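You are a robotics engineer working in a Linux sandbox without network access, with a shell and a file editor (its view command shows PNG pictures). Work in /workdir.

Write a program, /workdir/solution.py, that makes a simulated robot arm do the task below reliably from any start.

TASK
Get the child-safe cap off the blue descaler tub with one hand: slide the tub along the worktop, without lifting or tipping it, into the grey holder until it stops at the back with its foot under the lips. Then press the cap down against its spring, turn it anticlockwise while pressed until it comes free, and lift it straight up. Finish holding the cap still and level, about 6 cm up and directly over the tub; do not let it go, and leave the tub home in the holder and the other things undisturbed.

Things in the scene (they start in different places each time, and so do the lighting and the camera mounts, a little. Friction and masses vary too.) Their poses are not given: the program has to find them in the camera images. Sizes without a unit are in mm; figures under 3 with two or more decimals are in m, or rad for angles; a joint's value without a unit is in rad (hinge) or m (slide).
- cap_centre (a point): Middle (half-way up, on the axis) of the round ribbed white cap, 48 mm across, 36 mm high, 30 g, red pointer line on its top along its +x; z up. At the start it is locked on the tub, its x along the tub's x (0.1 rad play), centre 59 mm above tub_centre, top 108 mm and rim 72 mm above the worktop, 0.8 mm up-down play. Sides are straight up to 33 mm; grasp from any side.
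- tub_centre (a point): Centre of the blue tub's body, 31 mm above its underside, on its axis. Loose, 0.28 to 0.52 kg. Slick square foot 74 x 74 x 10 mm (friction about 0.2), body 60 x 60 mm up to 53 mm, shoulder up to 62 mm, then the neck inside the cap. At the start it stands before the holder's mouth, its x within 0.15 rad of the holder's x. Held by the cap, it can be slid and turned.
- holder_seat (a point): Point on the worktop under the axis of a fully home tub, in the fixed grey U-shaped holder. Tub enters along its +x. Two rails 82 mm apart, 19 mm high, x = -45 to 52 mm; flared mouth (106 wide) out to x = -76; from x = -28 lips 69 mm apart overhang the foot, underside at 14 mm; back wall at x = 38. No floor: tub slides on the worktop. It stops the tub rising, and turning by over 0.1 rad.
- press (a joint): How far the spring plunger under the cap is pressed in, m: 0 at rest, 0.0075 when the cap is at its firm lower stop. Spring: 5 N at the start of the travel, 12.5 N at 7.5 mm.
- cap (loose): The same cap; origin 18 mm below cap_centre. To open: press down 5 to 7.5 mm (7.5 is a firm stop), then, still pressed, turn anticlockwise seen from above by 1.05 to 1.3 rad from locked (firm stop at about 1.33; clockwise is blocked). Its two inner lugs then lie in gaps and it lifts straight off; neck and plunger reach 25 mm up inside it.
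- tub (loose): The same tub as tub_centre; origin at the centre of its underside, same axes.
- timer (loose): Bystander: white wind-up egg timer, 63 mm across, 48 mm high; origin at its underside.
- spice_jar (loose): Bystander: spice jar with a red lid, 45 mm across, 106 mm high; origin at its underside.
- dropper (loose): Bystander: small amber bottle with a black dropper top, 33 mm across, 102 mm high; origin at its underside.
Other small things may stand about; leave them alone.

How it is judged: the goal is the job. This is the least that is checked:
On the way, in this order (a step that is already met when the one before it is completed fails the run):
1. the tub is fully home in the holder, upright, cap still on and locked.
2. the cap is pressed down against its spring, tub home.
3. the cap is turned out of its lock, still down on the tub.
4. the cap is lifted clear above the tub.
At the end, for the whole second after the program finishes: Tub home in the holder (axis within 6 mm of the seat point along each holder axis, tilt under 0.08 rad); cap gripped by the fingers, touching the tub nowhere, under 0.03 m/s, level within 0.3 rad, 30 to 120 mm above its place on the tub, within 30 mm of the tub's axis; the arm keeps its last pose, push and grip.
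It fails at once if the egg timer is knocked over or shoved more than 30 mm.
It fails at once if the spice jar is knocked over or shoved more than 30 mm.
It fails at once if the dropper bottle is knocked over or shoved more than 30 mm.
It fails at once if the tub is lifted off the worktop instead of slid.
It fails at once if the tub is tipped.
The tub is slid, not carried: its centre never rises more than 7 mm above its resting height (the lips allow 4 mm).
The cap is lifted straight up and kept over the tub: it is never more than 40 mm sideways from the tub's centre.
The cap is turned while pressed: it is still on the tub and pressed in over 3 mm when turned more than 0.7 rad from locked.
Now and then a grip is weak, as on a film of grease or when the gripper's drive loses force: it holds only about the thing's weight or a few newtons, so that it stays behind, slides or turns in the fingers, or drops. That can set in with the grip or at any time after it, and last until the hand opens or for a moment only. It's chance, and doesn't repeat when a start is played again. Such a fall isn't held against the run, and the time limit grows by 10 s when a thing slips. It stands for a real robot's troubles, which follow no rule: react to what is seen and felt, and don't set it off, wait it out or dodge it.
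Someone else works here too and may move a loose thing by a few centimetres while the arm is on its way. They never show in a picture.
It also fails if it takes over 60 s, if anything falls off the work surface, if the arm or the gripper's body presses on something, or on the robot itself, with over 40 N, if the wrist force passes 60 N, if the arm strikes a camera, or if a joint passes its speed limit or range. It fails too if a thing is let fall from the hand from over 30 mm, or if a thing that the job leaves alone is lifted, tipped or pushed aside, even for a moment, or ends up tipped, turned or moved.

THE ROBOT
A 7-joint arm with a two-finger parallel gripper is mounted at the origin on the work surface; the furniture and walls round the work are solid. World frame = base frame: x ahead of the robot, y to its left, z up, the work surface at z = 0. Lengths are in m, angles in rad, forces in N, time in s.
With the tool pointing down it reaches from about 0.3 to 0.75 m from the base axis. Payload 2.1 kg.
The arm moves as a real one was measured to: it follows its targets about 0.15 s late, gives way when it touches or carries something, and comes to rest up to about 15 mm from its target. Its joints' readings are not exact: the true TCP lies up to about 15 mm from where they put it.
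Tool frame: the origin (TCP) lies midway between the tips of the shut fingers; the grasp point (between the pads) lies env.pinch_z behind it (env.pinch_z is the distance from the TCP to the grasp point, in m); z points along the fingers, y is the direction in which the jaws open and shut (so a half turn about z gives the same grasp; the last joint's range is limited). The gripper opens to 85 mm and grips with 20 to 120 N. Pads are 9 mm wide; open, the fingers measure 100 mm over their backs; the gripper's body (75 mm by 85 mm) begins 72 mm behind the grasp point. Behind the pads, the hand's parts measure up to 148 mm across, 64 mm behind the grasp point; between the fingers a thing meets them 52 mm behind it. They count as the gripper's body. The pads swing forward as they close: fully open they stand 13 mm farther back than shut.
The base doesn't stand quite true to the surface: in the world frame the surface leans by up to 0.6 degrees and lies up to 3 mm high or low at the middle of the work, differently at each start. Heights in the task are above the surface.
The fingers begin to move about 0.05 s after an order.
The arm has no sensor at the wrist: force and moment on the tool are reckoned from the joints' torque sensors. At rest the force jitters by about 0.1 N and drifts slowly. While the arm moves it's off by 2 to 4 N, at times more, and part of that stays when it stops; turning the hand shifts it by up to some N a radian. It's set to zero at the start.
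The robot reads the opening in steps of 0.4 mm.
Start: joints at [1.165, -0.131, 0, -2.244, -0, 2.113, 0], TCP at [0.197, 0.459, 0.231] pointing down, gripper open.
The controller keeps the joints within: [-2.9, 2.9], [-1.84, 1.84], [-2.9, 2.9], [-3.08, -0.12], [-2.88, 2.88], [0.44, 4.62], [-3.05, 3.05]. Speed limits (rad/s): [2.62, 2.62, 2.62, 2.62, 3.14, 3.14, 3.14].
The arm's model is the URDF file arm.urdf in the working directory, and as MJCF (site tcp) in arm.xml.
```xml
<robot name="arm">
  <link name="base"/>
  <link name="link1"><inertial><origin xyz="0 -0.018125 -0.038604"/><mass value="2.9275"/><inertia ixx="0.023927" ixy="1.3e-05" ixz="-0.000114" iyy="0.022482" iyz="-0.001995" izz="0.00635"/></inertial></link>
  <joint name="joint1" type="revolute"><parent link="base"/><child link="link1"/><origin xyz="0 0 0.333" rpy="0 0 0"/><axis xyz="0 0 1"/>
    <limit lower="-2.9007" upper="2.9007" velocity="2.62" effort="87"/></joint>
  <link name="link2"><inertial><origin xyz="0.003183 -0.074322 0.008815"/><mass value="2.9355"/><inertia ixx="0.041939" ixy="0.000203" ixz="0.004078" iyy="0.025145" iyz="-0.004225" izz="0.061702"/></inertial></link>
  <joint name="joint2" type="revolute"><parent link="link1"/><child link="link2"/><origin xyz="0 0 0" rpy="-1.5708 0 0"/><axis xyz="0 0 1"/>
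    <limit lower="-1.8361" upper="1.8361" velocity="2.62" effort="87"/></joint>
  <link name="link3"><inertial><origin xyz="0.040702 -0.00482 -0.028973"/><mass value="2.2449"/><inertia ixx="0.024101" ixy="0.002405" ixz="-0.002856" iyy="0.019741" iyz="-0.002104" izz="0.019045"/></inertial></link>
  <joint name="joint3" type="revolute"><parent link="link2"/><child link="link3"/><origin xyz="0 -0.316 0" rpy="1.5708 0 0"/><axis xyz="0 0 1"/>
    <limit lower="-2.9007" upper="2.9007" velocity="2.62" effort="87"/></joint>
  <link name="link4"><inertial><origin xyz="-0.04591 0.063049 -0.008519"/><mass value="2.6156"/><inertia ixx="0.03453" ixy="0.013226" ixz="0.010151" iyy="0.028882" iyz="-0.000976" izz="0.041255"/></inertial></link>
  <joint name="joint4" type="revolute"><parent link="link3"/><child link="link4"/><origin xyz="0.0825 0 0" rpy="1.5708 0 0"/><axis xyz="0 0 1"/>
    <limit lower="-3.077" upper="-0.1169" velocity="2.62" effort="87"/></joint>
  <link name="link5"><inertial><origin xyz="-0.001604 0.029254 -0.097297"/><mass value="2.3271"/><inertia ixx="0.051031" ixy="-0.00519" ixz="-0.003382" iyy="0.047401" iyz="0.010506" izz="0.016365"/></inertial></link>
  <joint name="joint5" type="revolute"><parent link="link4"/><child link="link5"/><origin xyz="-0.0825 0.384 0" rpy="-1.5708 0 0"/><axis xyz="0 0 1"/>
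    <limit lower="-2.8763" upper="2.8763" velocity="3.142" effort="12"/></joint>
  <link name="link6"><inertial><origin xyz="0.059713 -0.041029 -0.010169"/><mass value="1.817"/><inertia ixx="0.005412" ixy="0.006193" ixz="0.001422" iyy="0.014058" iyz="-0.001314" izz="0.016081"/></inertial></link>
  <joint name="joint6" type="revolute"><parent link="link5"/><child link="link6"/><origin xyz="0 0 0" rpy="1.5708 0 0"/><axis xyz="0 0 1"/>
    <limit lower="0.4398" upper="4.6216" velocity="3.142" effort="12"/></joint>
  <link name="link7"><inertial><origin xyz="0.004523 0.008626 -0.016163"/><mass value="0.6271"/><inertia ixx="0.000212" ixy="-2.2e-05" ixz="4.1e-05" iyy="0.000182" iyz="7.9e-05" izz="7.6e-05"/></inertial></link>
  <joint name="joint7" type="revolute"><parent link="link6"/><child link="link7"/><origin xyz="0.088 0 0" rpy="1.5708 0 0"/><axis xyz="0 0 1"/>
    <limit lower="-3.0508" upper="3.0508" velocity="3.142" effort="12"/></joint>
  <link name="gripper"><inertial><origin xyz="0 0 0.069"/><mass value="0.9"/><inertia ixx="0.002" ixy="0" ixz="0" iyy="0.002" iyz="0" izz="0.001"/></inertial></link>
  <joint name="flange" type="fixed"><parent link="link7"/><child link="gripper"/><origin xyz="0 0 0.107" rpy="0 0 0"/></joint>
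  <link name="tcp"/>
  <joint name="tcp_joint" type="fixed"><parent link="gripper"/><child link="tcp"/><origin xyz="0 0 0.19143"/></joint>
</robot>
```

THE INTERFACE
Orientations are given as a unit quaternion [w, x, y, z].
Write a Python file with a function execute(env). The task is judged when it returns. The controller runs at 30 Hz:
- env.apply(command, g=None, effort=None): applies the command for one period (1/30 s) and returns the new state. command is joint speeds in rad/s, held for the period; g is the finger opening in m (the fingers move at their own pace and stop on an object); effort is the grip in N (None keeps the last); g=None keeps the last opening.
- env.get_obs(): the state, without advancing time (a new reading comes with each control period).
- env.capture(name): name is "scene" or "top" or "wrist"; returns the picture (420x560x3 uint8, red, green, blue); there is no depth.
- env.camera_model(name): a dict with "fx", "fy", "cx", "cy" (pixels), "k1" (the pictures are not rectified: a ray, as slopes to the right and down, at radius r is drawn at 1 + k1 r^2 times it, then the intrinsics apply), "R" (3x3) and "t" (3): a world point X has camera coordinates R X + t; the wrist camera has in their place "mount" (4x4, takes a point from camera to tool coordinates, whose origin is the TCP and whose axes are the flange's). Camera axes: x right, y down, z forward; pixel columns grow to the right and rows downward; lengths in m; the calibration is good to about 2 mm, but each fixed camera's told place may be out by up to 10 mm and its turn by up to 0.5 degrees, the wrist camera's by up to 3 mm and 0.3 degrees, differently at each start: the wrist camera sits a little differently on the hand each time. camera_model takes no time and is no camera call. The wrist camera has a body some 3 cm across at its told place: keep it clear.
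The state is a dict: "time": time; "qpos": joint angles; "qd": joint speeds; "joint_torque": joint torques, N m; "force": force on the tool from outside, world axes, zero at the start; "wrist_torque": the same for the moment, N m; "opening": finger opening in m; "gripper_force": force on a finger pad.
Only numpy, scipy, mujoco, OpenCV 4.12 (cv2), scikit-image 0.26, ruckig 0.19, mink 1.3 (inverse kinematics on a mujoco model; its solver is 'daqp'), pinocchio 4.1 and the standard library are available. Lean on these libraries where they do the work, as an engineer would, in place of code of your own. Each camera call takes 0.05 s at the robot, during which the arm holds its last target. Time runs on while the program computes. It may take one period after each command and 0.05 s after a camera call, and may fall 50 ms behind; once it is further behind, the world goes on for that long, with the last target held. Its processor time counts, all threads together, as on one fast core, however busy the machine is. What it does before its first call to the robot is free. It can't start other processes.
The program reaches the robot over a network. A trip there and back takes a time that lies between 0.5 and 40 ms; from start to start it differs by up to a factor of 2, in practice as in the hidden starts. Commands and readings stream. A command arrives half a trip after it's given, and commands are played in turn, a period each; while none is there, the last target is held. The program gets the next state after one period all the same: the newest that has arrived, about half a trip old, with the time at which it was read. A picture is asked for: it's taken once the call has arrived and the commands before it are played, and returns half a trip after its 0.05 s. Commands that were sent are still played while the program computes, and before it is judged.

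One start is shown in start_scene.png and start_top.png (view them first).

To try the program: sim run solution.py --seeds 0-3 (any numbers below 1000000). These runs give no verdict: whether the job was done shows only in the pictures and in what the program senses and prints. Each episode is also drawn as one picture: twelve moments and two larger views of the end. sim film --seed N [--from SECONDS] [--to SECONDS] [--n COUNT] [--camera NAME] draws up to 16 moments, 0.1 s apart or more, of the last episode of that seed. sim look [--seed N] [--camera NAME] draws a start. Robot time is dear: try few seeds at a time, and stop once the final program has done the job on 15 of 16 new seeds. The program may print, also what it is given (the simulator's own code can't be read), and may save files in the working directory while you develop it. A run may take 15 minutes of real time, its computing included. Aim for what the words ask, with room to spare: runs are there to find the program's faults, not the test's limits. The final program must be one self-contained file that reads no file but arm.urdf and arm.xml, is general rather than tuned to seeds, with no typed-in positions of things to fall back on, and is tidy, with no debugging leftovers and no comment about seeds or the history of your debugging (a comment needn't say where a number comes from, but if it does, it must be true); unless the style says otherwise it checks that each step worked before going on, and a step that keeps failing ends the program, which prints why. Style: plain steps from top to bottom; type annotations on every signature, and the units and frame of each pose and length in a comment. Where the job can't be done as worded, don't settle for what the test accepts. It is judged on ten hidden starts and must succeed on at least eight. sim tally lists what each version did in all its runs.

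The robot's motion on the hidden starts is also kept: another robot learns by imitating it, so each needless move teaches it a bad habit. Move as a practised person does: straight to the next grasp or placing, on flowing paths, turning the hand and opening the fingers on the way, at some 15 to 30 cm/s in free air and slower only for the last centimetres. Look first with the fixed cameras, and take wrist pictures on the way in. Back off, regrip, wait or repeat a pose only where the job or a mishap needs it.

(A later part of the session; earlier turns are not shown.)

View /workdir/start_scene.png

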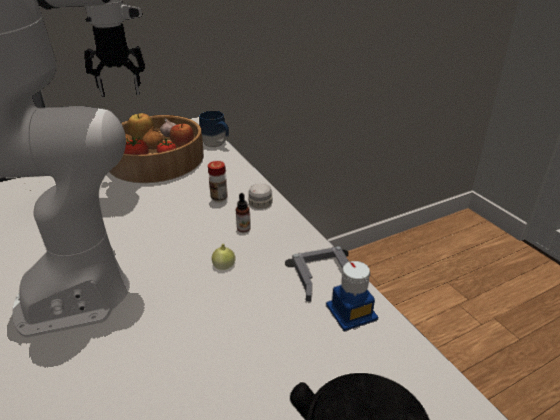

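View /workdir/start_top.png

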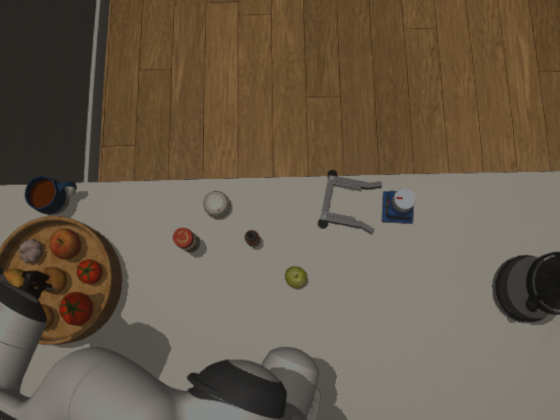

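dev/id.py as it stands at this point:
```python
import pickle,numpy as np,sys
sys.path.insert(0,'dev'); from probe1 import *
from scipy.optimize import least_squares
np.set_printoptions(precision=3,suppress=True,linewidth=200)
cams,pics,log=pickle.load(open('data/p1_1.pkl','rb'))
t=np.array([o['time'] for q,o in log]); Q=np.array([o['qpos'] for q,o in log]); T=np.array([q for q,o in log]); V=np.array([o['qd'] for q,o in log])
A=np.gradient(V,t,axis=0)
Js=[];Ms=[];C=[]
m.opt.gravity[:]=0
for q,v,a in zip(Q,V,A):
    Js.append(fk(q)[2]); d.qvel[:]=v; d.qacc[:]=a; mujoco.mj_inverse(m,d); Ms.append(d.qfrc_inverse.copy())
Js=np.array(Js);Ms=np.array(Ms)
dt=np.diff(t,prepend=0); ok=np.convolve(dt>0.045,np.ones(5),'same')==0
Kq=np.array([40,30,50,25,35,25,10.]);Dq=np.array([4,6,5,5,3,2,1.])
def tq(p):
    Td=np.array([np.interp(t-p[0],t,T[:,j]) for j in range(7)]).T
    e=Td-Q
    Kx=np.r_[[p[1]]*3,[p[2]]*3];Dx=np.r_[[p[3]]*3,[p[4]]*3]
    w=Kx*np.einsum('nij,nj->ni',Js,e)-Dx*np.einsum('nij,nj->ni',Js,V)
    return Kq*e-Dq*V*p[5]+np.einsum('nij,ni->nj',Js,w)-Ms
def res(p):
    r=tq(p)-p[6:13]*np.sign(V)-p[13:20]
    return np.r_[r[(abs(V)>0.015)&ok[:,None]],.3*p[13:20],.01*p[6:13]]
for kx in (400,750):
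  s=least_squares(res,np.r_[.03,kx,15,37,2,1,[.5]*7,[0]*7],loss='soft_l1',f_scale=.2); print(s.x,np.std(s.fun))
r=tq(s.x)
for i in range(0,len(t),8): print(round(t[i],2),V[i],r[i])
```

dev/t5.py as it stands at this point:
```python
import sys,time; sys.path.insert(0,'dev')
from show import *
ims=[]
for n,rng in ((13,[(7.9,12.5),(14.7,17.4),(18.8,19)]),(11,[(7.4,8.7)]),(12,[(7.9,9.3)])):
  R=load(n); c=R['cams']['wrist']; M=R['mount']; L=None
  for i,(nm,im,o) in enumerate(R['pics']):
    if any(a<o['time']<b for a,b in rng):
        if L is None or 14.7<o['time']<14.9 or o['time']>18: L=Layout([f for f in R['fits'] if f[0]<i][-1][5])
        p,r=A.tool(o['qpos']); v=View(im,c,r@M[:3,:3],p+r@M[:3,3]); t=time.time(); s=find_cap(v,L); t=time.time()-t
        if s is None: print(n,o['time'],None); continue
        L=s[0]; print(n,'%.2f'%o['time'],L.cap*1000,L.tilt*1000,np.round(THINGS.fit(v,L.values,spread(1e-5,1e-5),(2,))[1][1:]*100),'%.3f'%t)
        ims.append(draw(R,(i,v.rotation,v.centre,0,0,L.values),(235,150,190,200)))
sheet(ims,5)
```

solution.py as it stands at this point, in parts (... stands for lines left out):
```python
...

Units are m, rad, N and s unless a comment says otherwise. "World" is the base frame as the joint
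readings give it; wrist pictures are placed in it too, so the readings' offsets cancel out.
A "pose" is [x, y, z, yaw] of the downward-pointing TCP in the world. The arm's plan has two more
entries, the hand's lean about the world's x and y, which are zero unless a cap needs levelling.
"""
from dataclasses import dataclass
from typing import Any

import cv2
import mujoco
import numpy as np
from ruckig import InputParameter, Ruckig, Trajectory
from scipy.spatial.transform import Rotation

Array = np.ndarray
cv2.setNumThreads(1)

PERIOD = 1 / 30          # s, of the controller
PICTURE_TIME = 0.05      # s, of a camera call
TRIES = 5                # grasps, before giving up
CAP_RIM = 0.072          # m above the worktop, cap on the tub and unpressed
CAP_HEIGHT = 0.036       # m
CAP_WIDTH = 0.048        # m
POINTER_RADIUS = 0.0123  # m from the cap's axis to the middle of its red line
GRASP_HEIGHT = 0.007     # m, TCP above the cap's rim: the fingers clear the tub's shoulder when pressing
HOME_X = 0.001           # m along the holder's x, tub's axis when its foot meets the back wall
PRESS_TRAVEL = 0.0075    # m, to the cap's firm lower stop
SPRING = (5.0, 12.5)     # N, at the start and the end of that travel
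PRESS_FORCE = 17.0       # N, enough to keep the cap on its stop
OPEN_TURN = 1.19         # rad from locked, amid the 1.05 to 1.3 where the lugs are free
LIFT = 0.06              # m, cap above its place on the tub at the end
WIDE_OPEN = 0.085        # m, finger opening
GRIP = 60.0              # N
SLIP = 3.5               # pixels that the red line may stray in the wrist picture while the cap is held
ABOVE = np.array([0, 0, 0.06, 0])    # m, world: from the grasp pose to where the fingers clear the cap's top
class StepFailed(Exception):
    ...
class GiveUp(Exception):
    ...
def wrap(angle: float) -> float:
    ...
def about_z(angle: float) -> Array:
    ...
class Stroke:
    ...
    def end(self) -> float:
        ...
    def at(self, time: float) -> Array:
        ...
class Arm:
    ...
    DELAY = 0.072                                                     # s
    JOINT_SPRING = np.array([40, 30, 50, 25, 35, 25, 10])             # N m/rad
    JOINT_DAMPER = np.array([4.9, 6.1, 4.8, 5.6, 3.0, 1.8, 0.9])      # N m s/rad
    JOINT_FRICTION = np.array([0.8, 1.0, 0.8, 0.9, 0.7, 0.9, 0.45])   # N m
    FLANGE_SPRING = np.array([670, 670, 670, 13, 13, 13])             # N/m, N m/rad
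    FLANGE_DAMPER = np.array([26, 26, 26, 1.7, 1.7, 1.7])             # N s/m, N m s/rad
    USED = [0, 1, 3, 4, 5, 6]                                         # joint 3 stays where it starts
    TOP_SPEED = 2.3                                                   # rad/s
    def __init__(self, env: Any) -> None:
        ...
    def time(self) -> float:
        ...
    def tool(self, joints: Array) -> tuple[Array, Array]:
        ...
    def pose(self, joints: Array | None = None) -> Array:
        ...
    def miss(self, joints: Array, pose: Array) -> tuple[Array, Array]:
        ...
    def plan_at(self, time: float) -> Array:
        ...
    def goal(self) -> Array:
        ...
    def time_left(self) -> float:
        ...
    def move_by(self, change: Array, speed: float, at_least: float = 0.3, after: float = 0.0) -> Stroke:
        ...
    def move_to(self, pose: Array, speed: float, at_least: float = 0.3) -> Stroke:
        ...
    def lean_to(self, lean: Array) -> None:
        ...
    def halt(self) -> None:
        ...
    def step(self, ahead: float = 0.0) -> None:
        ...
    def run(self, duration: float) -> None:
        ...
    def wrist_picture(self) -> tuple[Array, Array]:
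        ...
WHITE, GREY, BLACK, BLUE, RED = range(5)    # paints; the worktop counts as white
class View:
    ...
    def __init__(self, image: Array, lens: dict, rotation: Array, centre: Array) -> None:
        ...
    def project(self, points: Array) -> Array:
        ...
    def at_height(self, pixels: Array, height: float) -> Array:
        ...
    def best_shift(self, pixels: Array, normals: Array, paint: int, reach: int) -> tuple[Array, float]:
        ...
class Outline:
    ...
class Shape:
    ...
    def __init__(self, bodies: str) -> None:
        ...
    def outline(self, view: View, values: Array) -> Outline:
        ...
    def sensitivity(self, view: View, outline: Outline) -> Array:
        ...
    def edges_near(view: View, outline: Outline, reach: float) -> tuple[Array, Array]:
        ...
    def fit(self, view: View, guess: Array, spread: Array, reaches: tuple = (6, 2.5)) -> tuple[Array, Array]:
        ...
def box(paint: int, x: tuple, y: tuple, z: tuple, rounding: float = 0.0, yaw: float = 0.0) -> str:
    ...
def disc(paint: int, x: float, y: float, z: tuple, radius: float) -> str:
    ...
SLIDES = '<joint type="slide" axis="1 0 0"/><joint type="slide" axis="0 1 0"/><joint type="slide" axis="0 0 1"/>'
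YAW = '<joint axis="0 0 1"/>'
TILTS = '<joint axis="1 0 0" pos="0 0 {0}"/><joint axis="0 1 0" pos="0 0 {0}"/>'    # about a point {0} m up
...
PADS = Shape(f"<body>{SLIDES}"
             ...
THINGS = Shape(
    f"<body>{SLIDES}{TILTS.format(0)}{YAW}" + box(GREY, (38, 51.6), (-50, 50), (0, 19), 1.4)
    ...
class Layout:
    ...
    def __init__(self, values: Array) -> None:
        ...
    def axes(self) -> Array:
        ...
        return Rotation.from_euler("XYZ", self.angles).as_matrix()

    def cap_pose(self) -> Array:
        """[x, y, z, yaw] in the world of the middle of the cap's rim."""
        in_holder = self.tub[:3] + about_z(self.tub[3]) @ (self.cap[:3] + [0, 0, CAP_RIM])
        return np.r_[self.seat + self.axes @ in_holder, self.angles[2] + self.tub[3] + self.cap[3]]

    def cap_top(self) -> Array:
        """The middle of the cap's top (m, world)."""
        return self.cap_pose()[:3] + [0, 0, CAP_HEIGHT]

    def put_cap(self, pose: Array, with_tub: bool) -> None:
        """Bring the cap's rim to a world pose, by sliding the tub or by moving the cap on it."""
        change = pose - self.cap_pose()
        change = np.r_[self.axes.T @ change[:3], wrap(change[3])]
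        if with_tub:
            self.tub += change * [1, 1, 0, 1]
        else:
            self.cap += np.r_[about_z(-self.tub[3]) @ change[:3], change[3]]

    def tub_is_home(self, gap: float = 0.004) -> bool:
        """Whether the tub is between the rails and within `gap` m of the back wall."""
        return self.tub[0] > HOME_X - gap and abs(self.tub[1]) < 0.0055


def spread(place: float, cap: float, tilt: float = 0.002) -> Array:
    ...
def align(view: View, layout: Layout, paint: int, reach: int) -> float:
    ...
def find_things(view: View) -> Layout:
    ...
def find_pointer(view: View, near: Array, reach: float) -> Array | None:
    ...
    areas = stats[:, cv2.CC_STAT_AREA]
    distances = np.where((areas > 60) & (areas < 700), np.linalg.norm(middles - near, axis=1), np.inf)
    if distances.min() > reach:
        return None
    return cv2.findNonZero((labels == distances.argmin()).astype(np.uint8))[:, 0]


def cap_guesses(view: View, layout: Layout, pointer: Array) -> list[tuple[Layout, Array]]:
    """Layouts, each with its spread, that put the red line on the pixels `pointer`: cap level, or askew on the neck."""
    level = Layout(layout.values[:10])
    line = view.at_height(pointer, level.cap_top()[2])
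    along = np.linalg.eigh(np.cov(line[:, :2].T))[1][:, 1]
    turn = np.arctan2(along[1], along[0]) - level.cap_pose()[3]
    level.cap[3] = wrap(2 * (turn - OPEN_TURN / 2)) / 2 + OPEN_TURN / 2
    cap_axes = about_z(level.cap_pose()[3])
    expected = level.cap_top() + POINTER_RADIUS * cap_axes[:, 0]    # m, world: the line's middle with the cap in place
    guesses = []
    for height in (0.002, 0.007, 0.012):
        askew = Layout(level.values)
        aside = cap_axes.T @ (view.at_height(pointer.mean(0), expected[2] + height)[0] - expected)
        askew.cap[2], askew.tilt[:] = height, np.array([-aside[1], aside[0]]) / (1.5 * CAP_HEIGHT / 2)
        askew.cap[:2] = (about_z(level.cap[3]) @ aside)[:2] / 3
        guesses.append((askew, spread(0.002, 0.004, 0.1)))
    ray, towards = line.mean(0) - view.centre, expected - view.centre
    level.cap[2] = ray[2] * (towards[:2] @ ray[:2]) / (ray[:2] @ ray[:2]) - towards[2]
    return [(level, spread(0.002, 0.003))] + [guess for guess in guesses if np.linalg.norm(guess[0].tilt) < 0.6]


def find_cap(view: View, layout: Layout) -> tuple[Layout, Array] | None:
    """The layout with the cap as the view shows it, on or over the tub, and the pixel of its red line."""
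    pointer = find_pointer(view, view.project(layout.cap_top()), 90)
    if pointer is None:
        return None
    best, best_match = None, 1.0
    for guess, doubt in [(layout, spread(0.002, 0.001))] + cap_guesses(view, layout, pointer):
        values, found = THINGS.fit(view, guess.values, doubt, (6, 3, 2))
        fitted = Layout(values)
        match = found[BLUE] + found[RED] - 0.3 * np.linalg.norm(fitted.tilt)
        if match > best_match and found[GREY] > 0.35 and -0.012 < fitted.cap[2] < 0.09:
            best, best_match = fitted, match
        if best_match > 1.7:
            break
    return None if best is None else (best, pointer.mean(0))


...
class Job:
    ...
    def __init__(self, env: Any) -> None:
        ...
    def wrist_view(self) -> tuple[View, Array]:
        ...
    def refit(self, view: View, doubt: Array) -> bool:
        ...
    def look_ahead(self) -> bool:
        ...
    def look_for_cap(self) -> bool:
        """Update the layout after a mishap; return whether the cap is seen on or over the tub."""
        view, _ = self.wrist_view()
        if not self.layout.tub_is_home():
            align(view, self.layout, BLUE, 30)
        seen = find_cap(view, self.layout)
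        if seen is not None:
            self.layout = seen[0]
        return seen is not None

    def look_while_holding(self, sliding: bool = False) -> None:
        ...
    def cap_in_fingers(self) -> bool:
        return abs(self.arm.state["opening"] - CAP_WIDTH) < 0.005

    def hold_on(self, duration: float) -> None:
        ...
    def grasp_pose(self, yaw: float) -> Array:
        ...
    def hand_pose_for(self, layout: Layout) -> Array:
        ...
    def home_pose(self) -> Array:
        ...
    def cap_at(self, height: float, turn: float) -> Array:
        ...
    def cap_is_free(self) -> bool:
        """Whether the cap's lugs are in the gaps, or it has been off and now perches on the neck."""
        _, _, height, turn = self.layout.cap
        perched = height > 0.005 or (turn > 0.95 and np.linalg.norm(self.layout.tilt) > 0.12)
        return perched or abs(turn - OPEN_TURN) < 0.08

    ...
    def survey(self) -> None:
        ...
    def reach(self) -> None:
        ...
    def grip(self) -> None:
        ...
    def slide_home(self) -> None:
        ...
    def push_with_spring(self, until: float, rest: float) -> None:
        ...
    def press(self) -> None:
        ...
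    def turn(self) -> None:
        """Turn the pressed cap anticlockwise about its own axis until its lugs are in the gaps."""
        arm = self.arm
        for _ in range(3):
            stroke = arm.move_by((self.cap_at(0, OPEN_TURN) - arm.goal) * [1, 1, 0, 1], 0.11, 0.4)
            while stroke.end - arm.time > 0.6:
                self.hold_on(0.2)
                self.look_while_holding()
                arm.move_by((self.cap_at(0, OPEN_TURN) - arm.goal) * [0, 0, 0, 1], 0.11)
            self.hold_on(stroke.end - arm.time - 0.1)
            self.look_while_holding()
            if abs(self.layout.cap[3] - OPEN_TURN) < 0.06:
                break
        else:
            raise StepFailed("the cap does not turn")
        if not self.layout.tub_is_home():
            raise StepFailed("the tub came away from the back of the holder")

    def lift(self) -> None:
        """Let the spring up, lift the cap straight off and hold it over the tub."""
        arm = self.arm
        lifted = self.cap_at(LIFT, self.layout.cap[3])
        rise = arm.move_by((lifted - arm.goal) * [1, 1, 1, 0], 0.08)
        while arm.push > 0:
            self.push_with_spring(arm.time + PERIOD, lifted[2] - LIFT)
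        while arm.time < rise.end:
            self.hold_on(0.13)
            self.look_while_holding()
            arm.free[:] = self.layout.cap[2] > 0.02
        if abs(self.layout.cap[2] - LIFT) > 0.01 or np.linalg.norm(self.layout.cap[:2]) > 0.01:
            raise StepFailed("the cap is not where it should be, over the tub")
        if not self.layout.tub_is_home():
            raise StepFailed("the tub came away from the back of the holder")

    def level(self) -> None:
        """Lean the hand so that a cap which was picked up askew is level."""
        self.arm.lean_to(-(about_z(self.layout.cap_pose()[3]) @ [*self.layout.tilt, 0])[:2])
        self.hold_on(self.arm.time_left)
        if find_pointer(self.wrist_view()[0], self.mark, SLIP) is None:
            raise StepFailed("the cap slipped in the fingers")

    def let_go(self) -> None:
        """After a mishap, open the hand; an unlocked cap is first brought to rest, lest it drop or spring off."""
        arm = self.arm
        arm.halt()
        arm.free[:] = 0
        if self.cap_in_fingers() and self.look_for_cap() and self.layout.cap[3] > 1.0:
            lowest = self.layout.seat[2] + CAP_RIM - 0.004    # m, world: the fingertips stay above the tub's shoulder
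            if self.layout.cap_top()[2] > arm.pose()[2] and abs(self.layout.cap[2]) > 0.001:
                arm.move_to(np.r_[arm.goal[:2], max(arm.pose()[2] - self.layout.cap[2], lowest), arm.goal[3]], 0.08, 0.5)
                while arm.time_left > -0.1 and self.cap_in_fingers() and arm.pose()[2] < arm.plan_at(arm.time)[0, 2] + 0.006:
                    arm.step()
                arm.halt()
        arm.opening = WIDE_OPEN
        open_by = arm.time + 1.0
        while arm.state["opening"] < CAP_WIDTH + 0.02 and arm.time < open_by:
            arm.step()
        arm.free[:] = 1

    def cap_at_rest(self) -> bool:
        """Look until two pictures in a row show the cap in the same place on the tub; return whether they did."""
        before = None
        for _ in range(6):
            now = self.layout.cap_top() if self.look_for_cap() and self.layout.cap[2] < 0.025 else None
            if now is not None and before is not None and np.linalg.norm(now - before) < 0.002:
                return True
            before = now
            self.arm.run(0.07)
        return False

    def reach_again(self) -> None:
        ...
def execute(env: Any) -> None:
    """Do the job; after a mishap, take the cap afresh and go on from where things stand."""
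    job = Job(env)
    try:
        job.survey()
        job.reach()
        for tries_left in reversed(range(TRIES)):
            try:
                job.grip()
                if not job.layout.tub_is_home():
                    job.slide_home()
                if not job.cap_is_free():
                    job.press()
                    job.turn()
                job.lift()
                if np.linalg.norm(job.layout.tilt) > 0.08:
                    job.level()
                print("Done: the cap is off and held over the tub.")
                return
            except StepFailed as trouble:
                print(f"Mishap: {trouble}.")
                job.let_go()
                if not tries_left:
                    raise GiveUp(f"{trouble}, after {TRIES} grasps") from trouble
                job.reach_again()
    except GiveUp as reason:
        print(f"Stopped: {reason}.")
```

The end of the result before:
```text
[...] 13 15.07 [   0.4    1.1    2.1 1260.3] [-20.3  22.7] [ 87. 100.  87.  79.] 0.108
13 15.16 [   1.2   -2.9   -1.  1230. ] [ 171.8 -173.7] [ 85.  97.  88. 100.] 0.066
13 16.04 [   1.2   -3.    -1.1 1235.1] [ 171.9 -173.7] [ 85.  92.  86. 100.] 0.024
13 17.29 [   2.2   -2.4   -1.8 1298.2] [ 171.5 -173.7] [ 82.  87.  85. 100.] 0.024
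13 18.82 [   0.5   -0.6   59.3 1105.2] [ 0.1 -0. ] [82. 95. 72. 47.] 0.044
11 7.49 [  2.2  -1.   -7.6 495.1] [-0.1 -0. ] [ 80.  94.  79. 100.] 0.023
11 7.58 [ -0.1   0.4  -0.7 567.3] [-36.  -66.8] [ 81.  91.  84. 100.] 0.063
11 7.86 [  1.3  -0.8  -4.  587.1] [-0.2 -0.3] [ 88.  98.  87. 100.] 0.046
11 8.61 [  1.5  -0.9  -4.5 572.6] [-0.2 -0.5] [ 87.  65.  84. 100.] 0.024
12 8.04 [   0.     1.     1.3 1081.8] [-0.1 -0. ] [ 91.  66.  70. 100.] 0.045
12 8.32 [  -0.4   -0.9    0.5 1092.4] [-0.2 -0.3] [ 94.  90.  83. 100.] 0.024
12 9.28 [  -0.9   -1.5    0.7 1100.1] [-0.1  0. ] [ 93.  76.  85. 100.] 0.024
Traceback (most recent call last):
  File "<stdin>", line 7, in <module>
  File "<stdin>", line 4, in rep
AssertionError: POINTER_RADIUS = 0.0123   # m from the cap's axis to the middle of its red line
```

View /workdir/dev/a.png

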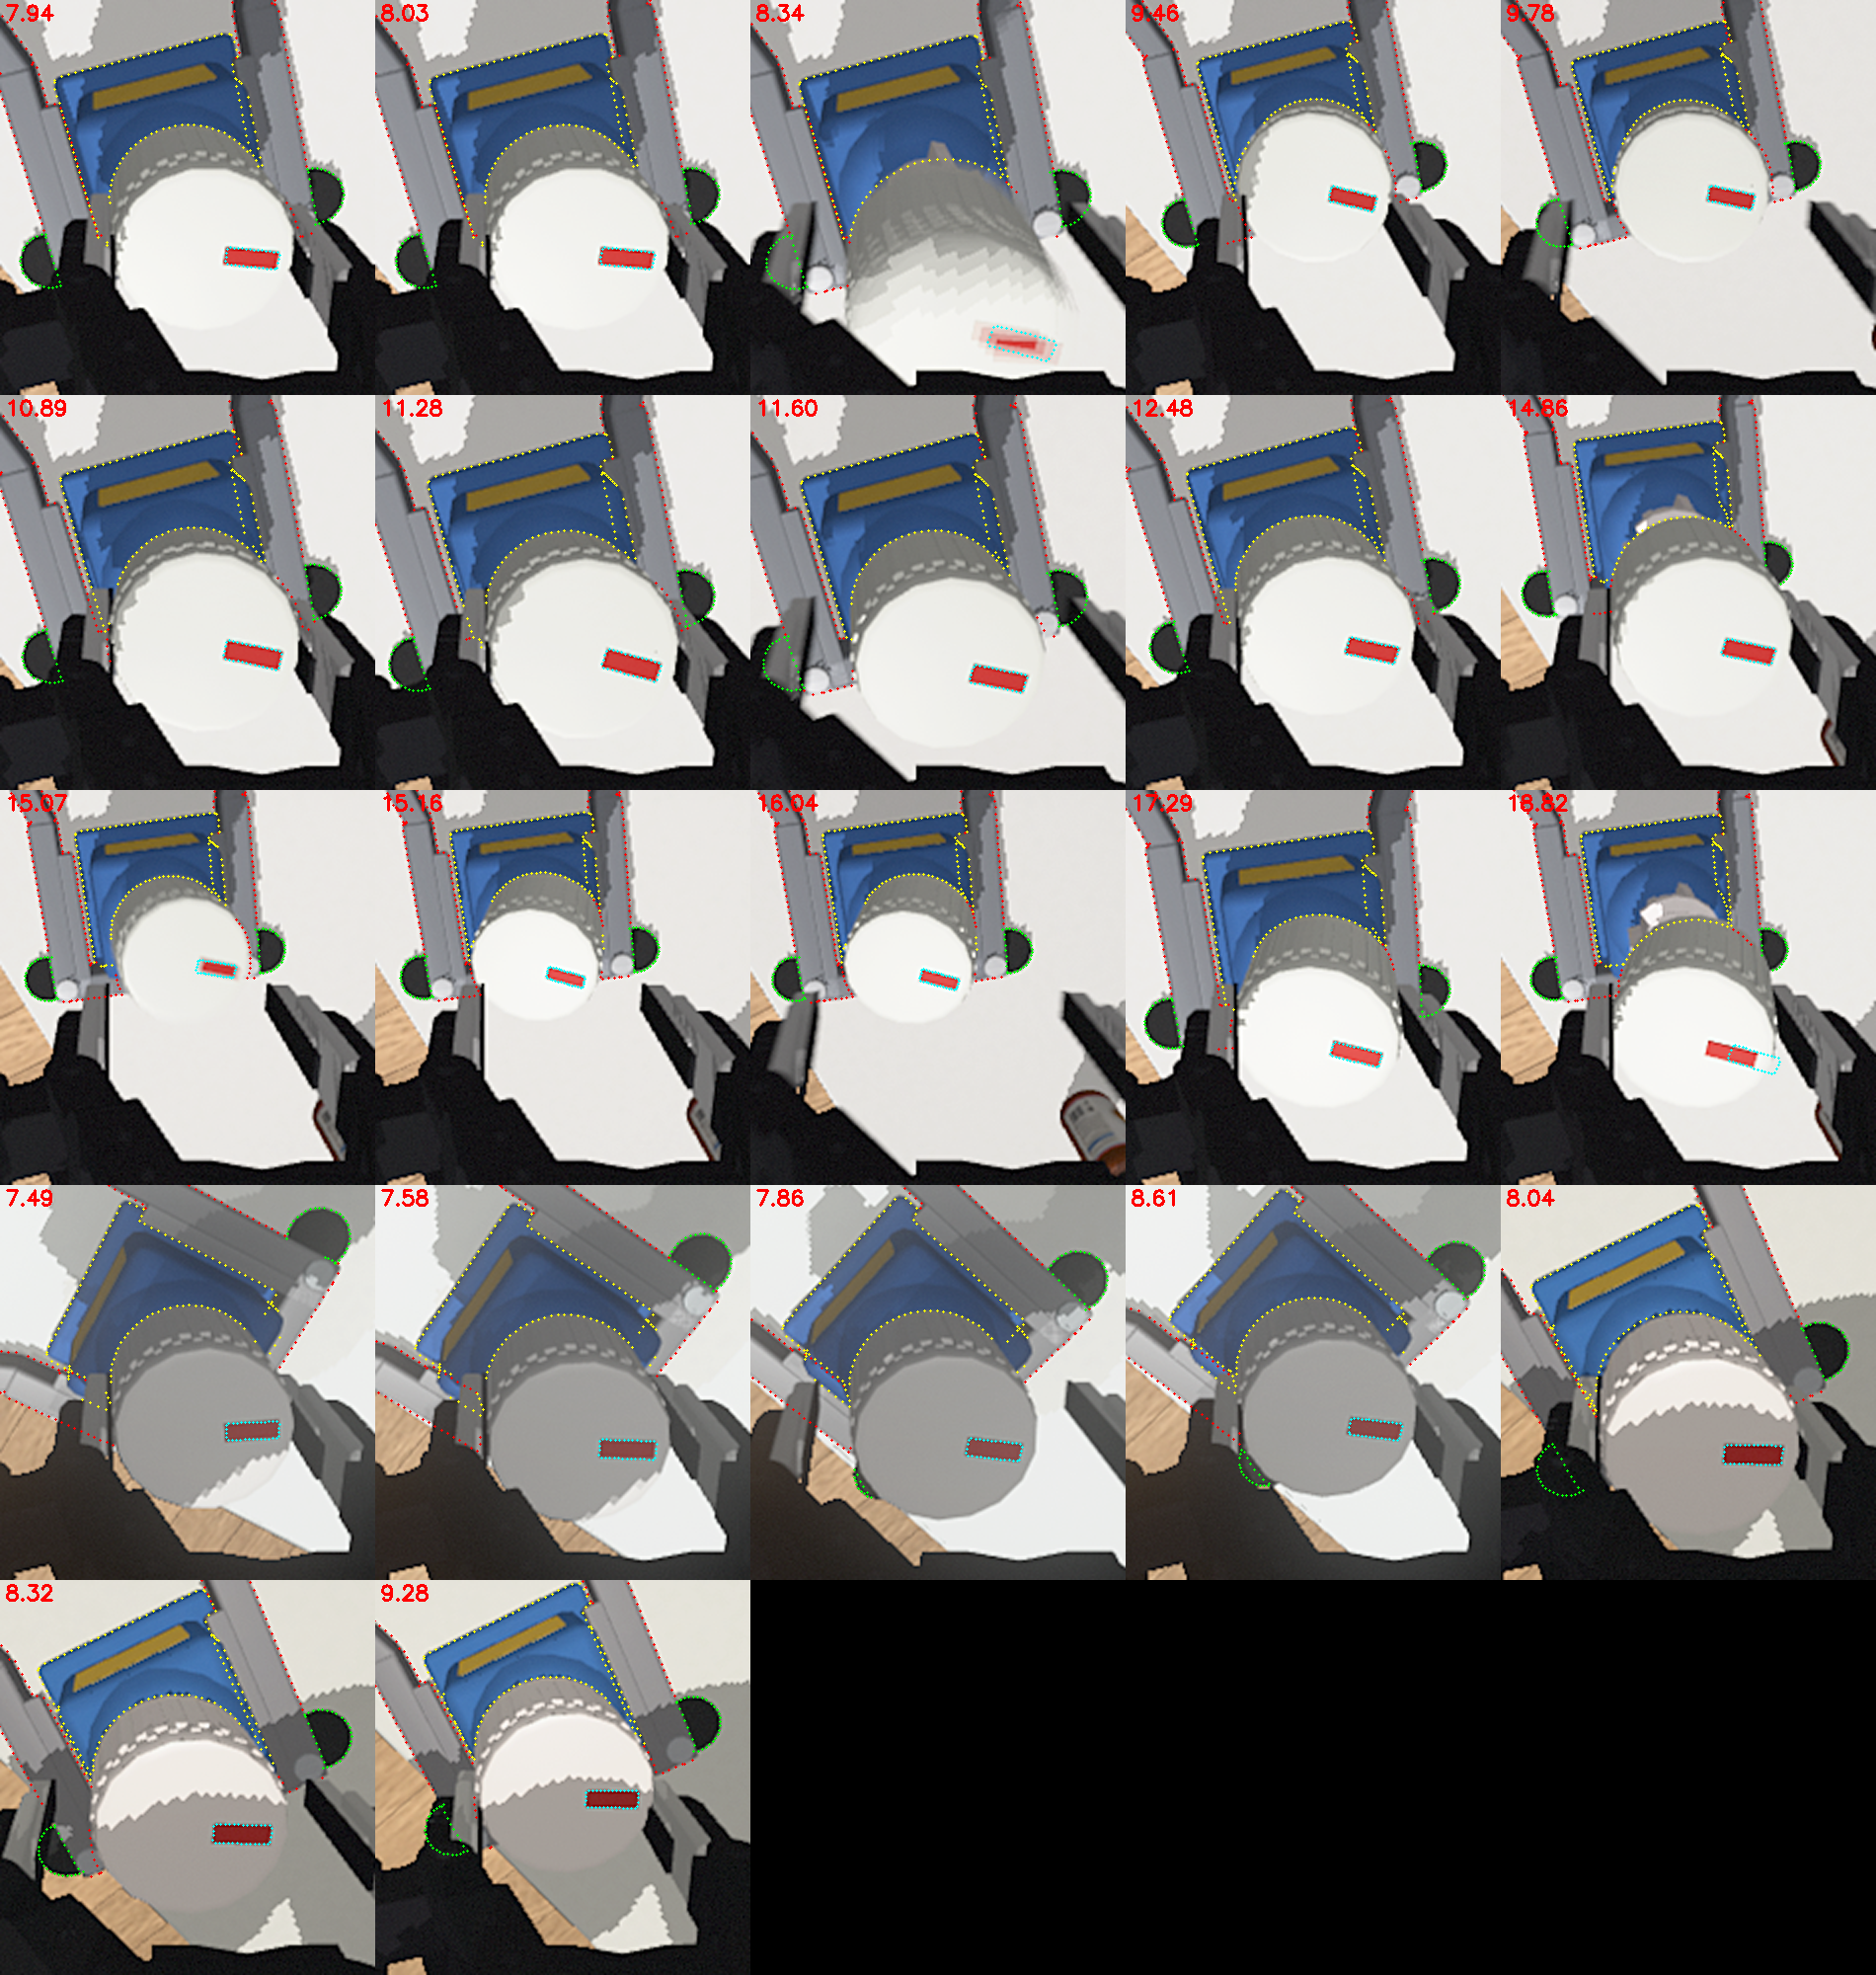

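```bash
cd /workdir; cat > dev/ed.py <<'E'
import re
s=open('solution.py').read()
def rep(a,b):
    global s
    assert s.count(a)==1,a
    s=s.replace(a,b)
rep("from scipy.spatial","from scipy.optimize import least_squares\nfrom scipy.spatial")
s=re.sub(r"POINTER_RADIUS = .*\n","POINTER = np.array([[0.0053, 0, 0.019], [0.0192, 0, 0.019]])    # m, cap's axes, from its centre: the red line's ends\n",s)
rep('''    def cap_top(self) -> Array:
        """The middle of the cap's top (m, world)."""
        return self.cap_pose()[:3] + [0, 0, CAP_HEIGHT]
''','''    def cap_axes(self) -> Array:
        """The cap's rotation matrix in the world."""
        return self.axes @ Rotation.from_euler("ZXY", [self.tub[3] + self.cap[3], *self.tilt]).as_matrix()

    def pointer_ends(self) -> Array:
        """The inner and outer end of the cap's red line (m, world)."""
        return self.cap_pose()[:3] + self.axes[:, 2] * CAP_HEIGHT / 2 + POINTER @ self.cap_axes().T
''')
rep('''of the middle of the cap's rim."""''','''of the middle of the cap's rim, were the cap level about its centre."""''')
a=s.index("def cap_guesses"); b=s.index("def find_cap")
s=s[:a]+'''def cap_guesses(view: View, layout: Layout, pointer: Array) -> Iterator[tuple[Layout, Array]]:
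    """Layouts, each with its spread: the cap as it was, then level or askew with its red line on the pixels `pointer`."""
    middle, across = pointer.mean(0), np.linalg.eigh(np.cov(pointer.T))[1][:, 0]

    def placed(height: float, turn: float, tilt: Array) -> Layout:
        guess = Layout(layout.values)
        sway = about_z(turn) @ [tilt[1], -tilt[0], 0] * 0.014    # m: a cap askew on the neck leans out of its axis
        guess.cap[:], guess.tilt[:] = [sway[0], sway[1], height, turn], tilt
        return guess

    def solved(make: Callable[[Array], Layout], start: list) -> Layout:
        def misfit(unknowns: Array) -> Array:
            inner, outer = view.project(make(unknowns).pointer_ends())
            return np.r_[(inner + outer) / 2 - middle, (outer - inner) @ across]
        return make(least_squares(misfit, start, max_nfev=6).x)

    turn = layout.cap[3]
    yield layout, spread(0.002, 0.001)
    yield solved(lambda x: placed(x[1], turn + x[0], np.zeros(2)), [0, 0]), spread(0.002, 0.003)
    for height in (0.0, 0.006, 0.012, 0.018):
        yield solved(lambda x: placed(height, turn + x[0], x[1:]), [0, 0, 0]), spread(0.002, 0.004, 0.1)


'''+s[b:]
rep("from typing import Any","from typing import Any, Callable, Iterator")
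rep("view.project(layout.cap_top()), 90)","view.project(layout.pointer_ends().mean(0)), 110)")
rep("[(layout, spread(0.002, 0.001))] + cap_guesses","cap_guesses")
rep("match = found[BLUE] + found[RED] - 0.3 * np.linalg.norm(fitted.tilt)","match = found[BLUE] + found[RED] - min(np.linalg.norm(fitted.tilt), 0.1)")
rep("now = self.layout.cap_top() if","now = self.layout.pointer_ends()[1] if")
rep("if self.layout.cap_top()[2] > arm.pose()[2] and abs(self.layout.cap[2]) > 0.001:","if self.layout.cap_pose()[2] + CAP_HEIGHT > arm.pose()[2] and abs(self.layout.cap[2]) > 0.001:")
rep('''        return abs(self.arm.state["opening"] - CAP_WIDTH) < 0.005
''','''        """Whether the opening fits the cap, which is wider between the pads when askew."""
        return -0.005 < self.arm.state["opening"] - CAP_WIDTH < 0.012
''')
rep('''        while arm.push > 0:
''','''        if self.layout.cap_is_askew():    # it leaves the plunger along its own axis
            aside = 0.025 * self.layout.cap_axes()[:2, 2]    # m, world
            arm.move_by(aside, 0.08, 0.7)
            arm.move_by(-aside, 0.08, 0.5, after=rise.progress.duration - 0.5)
        while arm.push > 0:
''')
rep('''        if not self.layout.tub_is_home():
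            raise StepFailed("the tub came away from the back of the holder")

    def level''','''        if not self.layout.tub_is_home(gap=0.006):
            raise StepFailed("the tub came away from the back of the holder")

    def level''')
rep("self.arm.lean_to(-(about_z(self.layout.cap_pose()[3]) @ [*self.layout.tilt, 0])[:2])",
    "self.arm.lean_to(Rotation.align_vectors(self.layout.axes[:, 2], self.layout.cap_axes()[:, 2])[0].as_rotvec()[:2])")
rep("if np.linalg.norm(job.layout.tilt) > 0.08:","if job.layout.cap_is_askew():")
rep("(turn > 0.95 and np.linalg.norm(self.layout.tilt) > 0.12)","(turn > 0.95 and self.layout.cap_is_askew())")
rep('''    def tub_is_home(''','''    def cap_is_askew(self) -> bool:
        return np.linalg.norm(self.tilt) > 0.11

    def tub_is_home(''')
open('solution.py','w').write(s)
s=open('dev/t5.py').read()
s=s.replace("((13,[(7.9,12.5),(14.7,17.4),(18.8,19)]),(11,[(7.4,8.7)]),(12,[(7.9,9.3)]))","((13,[(7.9,8.1),(9,12.5),(14.7,17.4)]),(11,[(7.4,8.7)]),(12,[(7.9,9.3)]),(14,[(9.1,9.8)]),(17,[(9.5,11.3)]))").replace("sheet(ims,5)","sheet(ims[-10:],5)")
open('dev/t5.py','w').write(s)
E
python dev/ed.py && python dev/t5.py
```

View /workdir/dev/a.png

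```text
13 7.94 [   1.     0.6   -8.5 1189.7] [ 0.  -0.3] [ 86.  93.  82. 100.] 0.024
13 8.03 [   1.     0.7   -8.8 1190.5] [ 0.2 -0.6] [ 85.  90.  82. 100.] 0.022
13 9.46 [  -2.2   -0.8   -0.7 1110.5] [-113.1 -190.1] [ 83.  94.  88. 100.] 0.078
13 9.78 [  -2.2   -0.9   -0.3 1115. ] [-142.4 -118.6] [ 90.  73.  88. 100.] 0.079
13 10.89 [  -2.4   -0.4    0.4 1103.9] [-142.2 -118.3] [ 84.  85.  80. 100.] 0.022
13 11.28 [  -2.1    1.    -1.4 1044.3] [-134.1  -78.9] [ 89.  77.  80. 100.] 0.158
13 11.60 [  -0.8   -0.1   -0.9 1080.4] [-0.   0.3] [ 91.  45.  88. 100.] 0.052
13 12.48 [  -1.    -0.3   -1.  1069.7] [0.  0.2] [ 89.  94.  83. 100.] 0.023
13 14.86 [  -0.3    0.3   44.2 1210. ] [0.  0.1] [ 85.  98.  78. 100.] 0.050
13 15.07 [   0.8    1.3    0.6 1244.6] [-19.7  32.2] [ 88. 100.  87.  85.] 0.160
13 15.16 [   1.4   -3.    -1.5 1255.6] [ 178.8 -179. ] [ 85.  97.  86. 100.] 0.078
13 16.04 [   1.4   -3.    -1.5 1252.3] [ 178.8 -179. ] [ 86.  92.  86. 100.] 0.023
13 17.29 [   2.3   -2.4   -2.1 1315.8] [ 178.4 -179. ] [ 83.  87.  85. 100.] 0.022
11 7.49 [  2.2  -1.   -7.6 495.1] [-0.1 -0. ] [ 80.  94.  79. 100.] 0.021
11 7.58 [  0.    0.3  -1.1 571.7] [-31.7 -66.7] [ 81.  91.  84. 100.] 0.074
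11 7.86 [  1.4  -0.8  -4.4 582.7] [-0.2 -0.3] [ 88.  96.  87. 100.] 0.049
11 8.61 [  1.6  -0.9  -4.8 570.1] [-0.2 -0.5] [ 87.  65.  84. 100.] 0.023
12 8.04 [   1.1    1.8   -0.5 1071.4] [ -7.4 -28.4] [ 91.  66.  75. 100.] 0.081
12 8.32 [  -0.3   -0.5   -0.4 1089.8] [ -7.2 -28.1] [ 94.  90.  84. 100.] 0.023
12 9.28 [  -0.7   -1.4   -0.6 1087.5] [0.1 0.4] [ 94.  76.  85. 100.] 0.050
14 9.20 [  -8.1   -3.6   -2.6 1001. ] [-387.4 -588.7] [ 91. 100.  94. 100.] 0.078
14 9.28 [  -8.7   -3.4   -3.  1052.7] [-387.7 -588.7] [ 92.  98.  90. 100.] 0.025
14 9.57 [  -8.8   -3.4   -3.2 1066.9] [-388.  -588.6] [ 94.  91.  87. 100.] 0.023
14 9.72 [  -8.8   -3.4   -3.3 1072.7] [-388.2 -588.6] [ 94. 100.  86. 100.] 0.023
17 9.56 [   7.4    1.7    1.6 1124. ] [361.9 337.7] [ 80.  89.  97. 100.] 0.078
17 9.64 [   6.8    4.6    1.4 1206.2] [345.3 460.9] [ 76.  89.  97. 100.] 0.078
17 9.93 [   6.6    4.4    1.4 1205.3] [345.3 460.9] [ 79.  90.  96. 100.] 0.022
17 10.07 [   6.6    4.6    1.5 1203.3] [345.3 460.9] [ 78.  98.  96. 100.] 0.022
17 11.22 [   5.7    4.1    1.3 1217.2] [345.2 460.9] [ 86.  74.  93. 100.] 0.022
```

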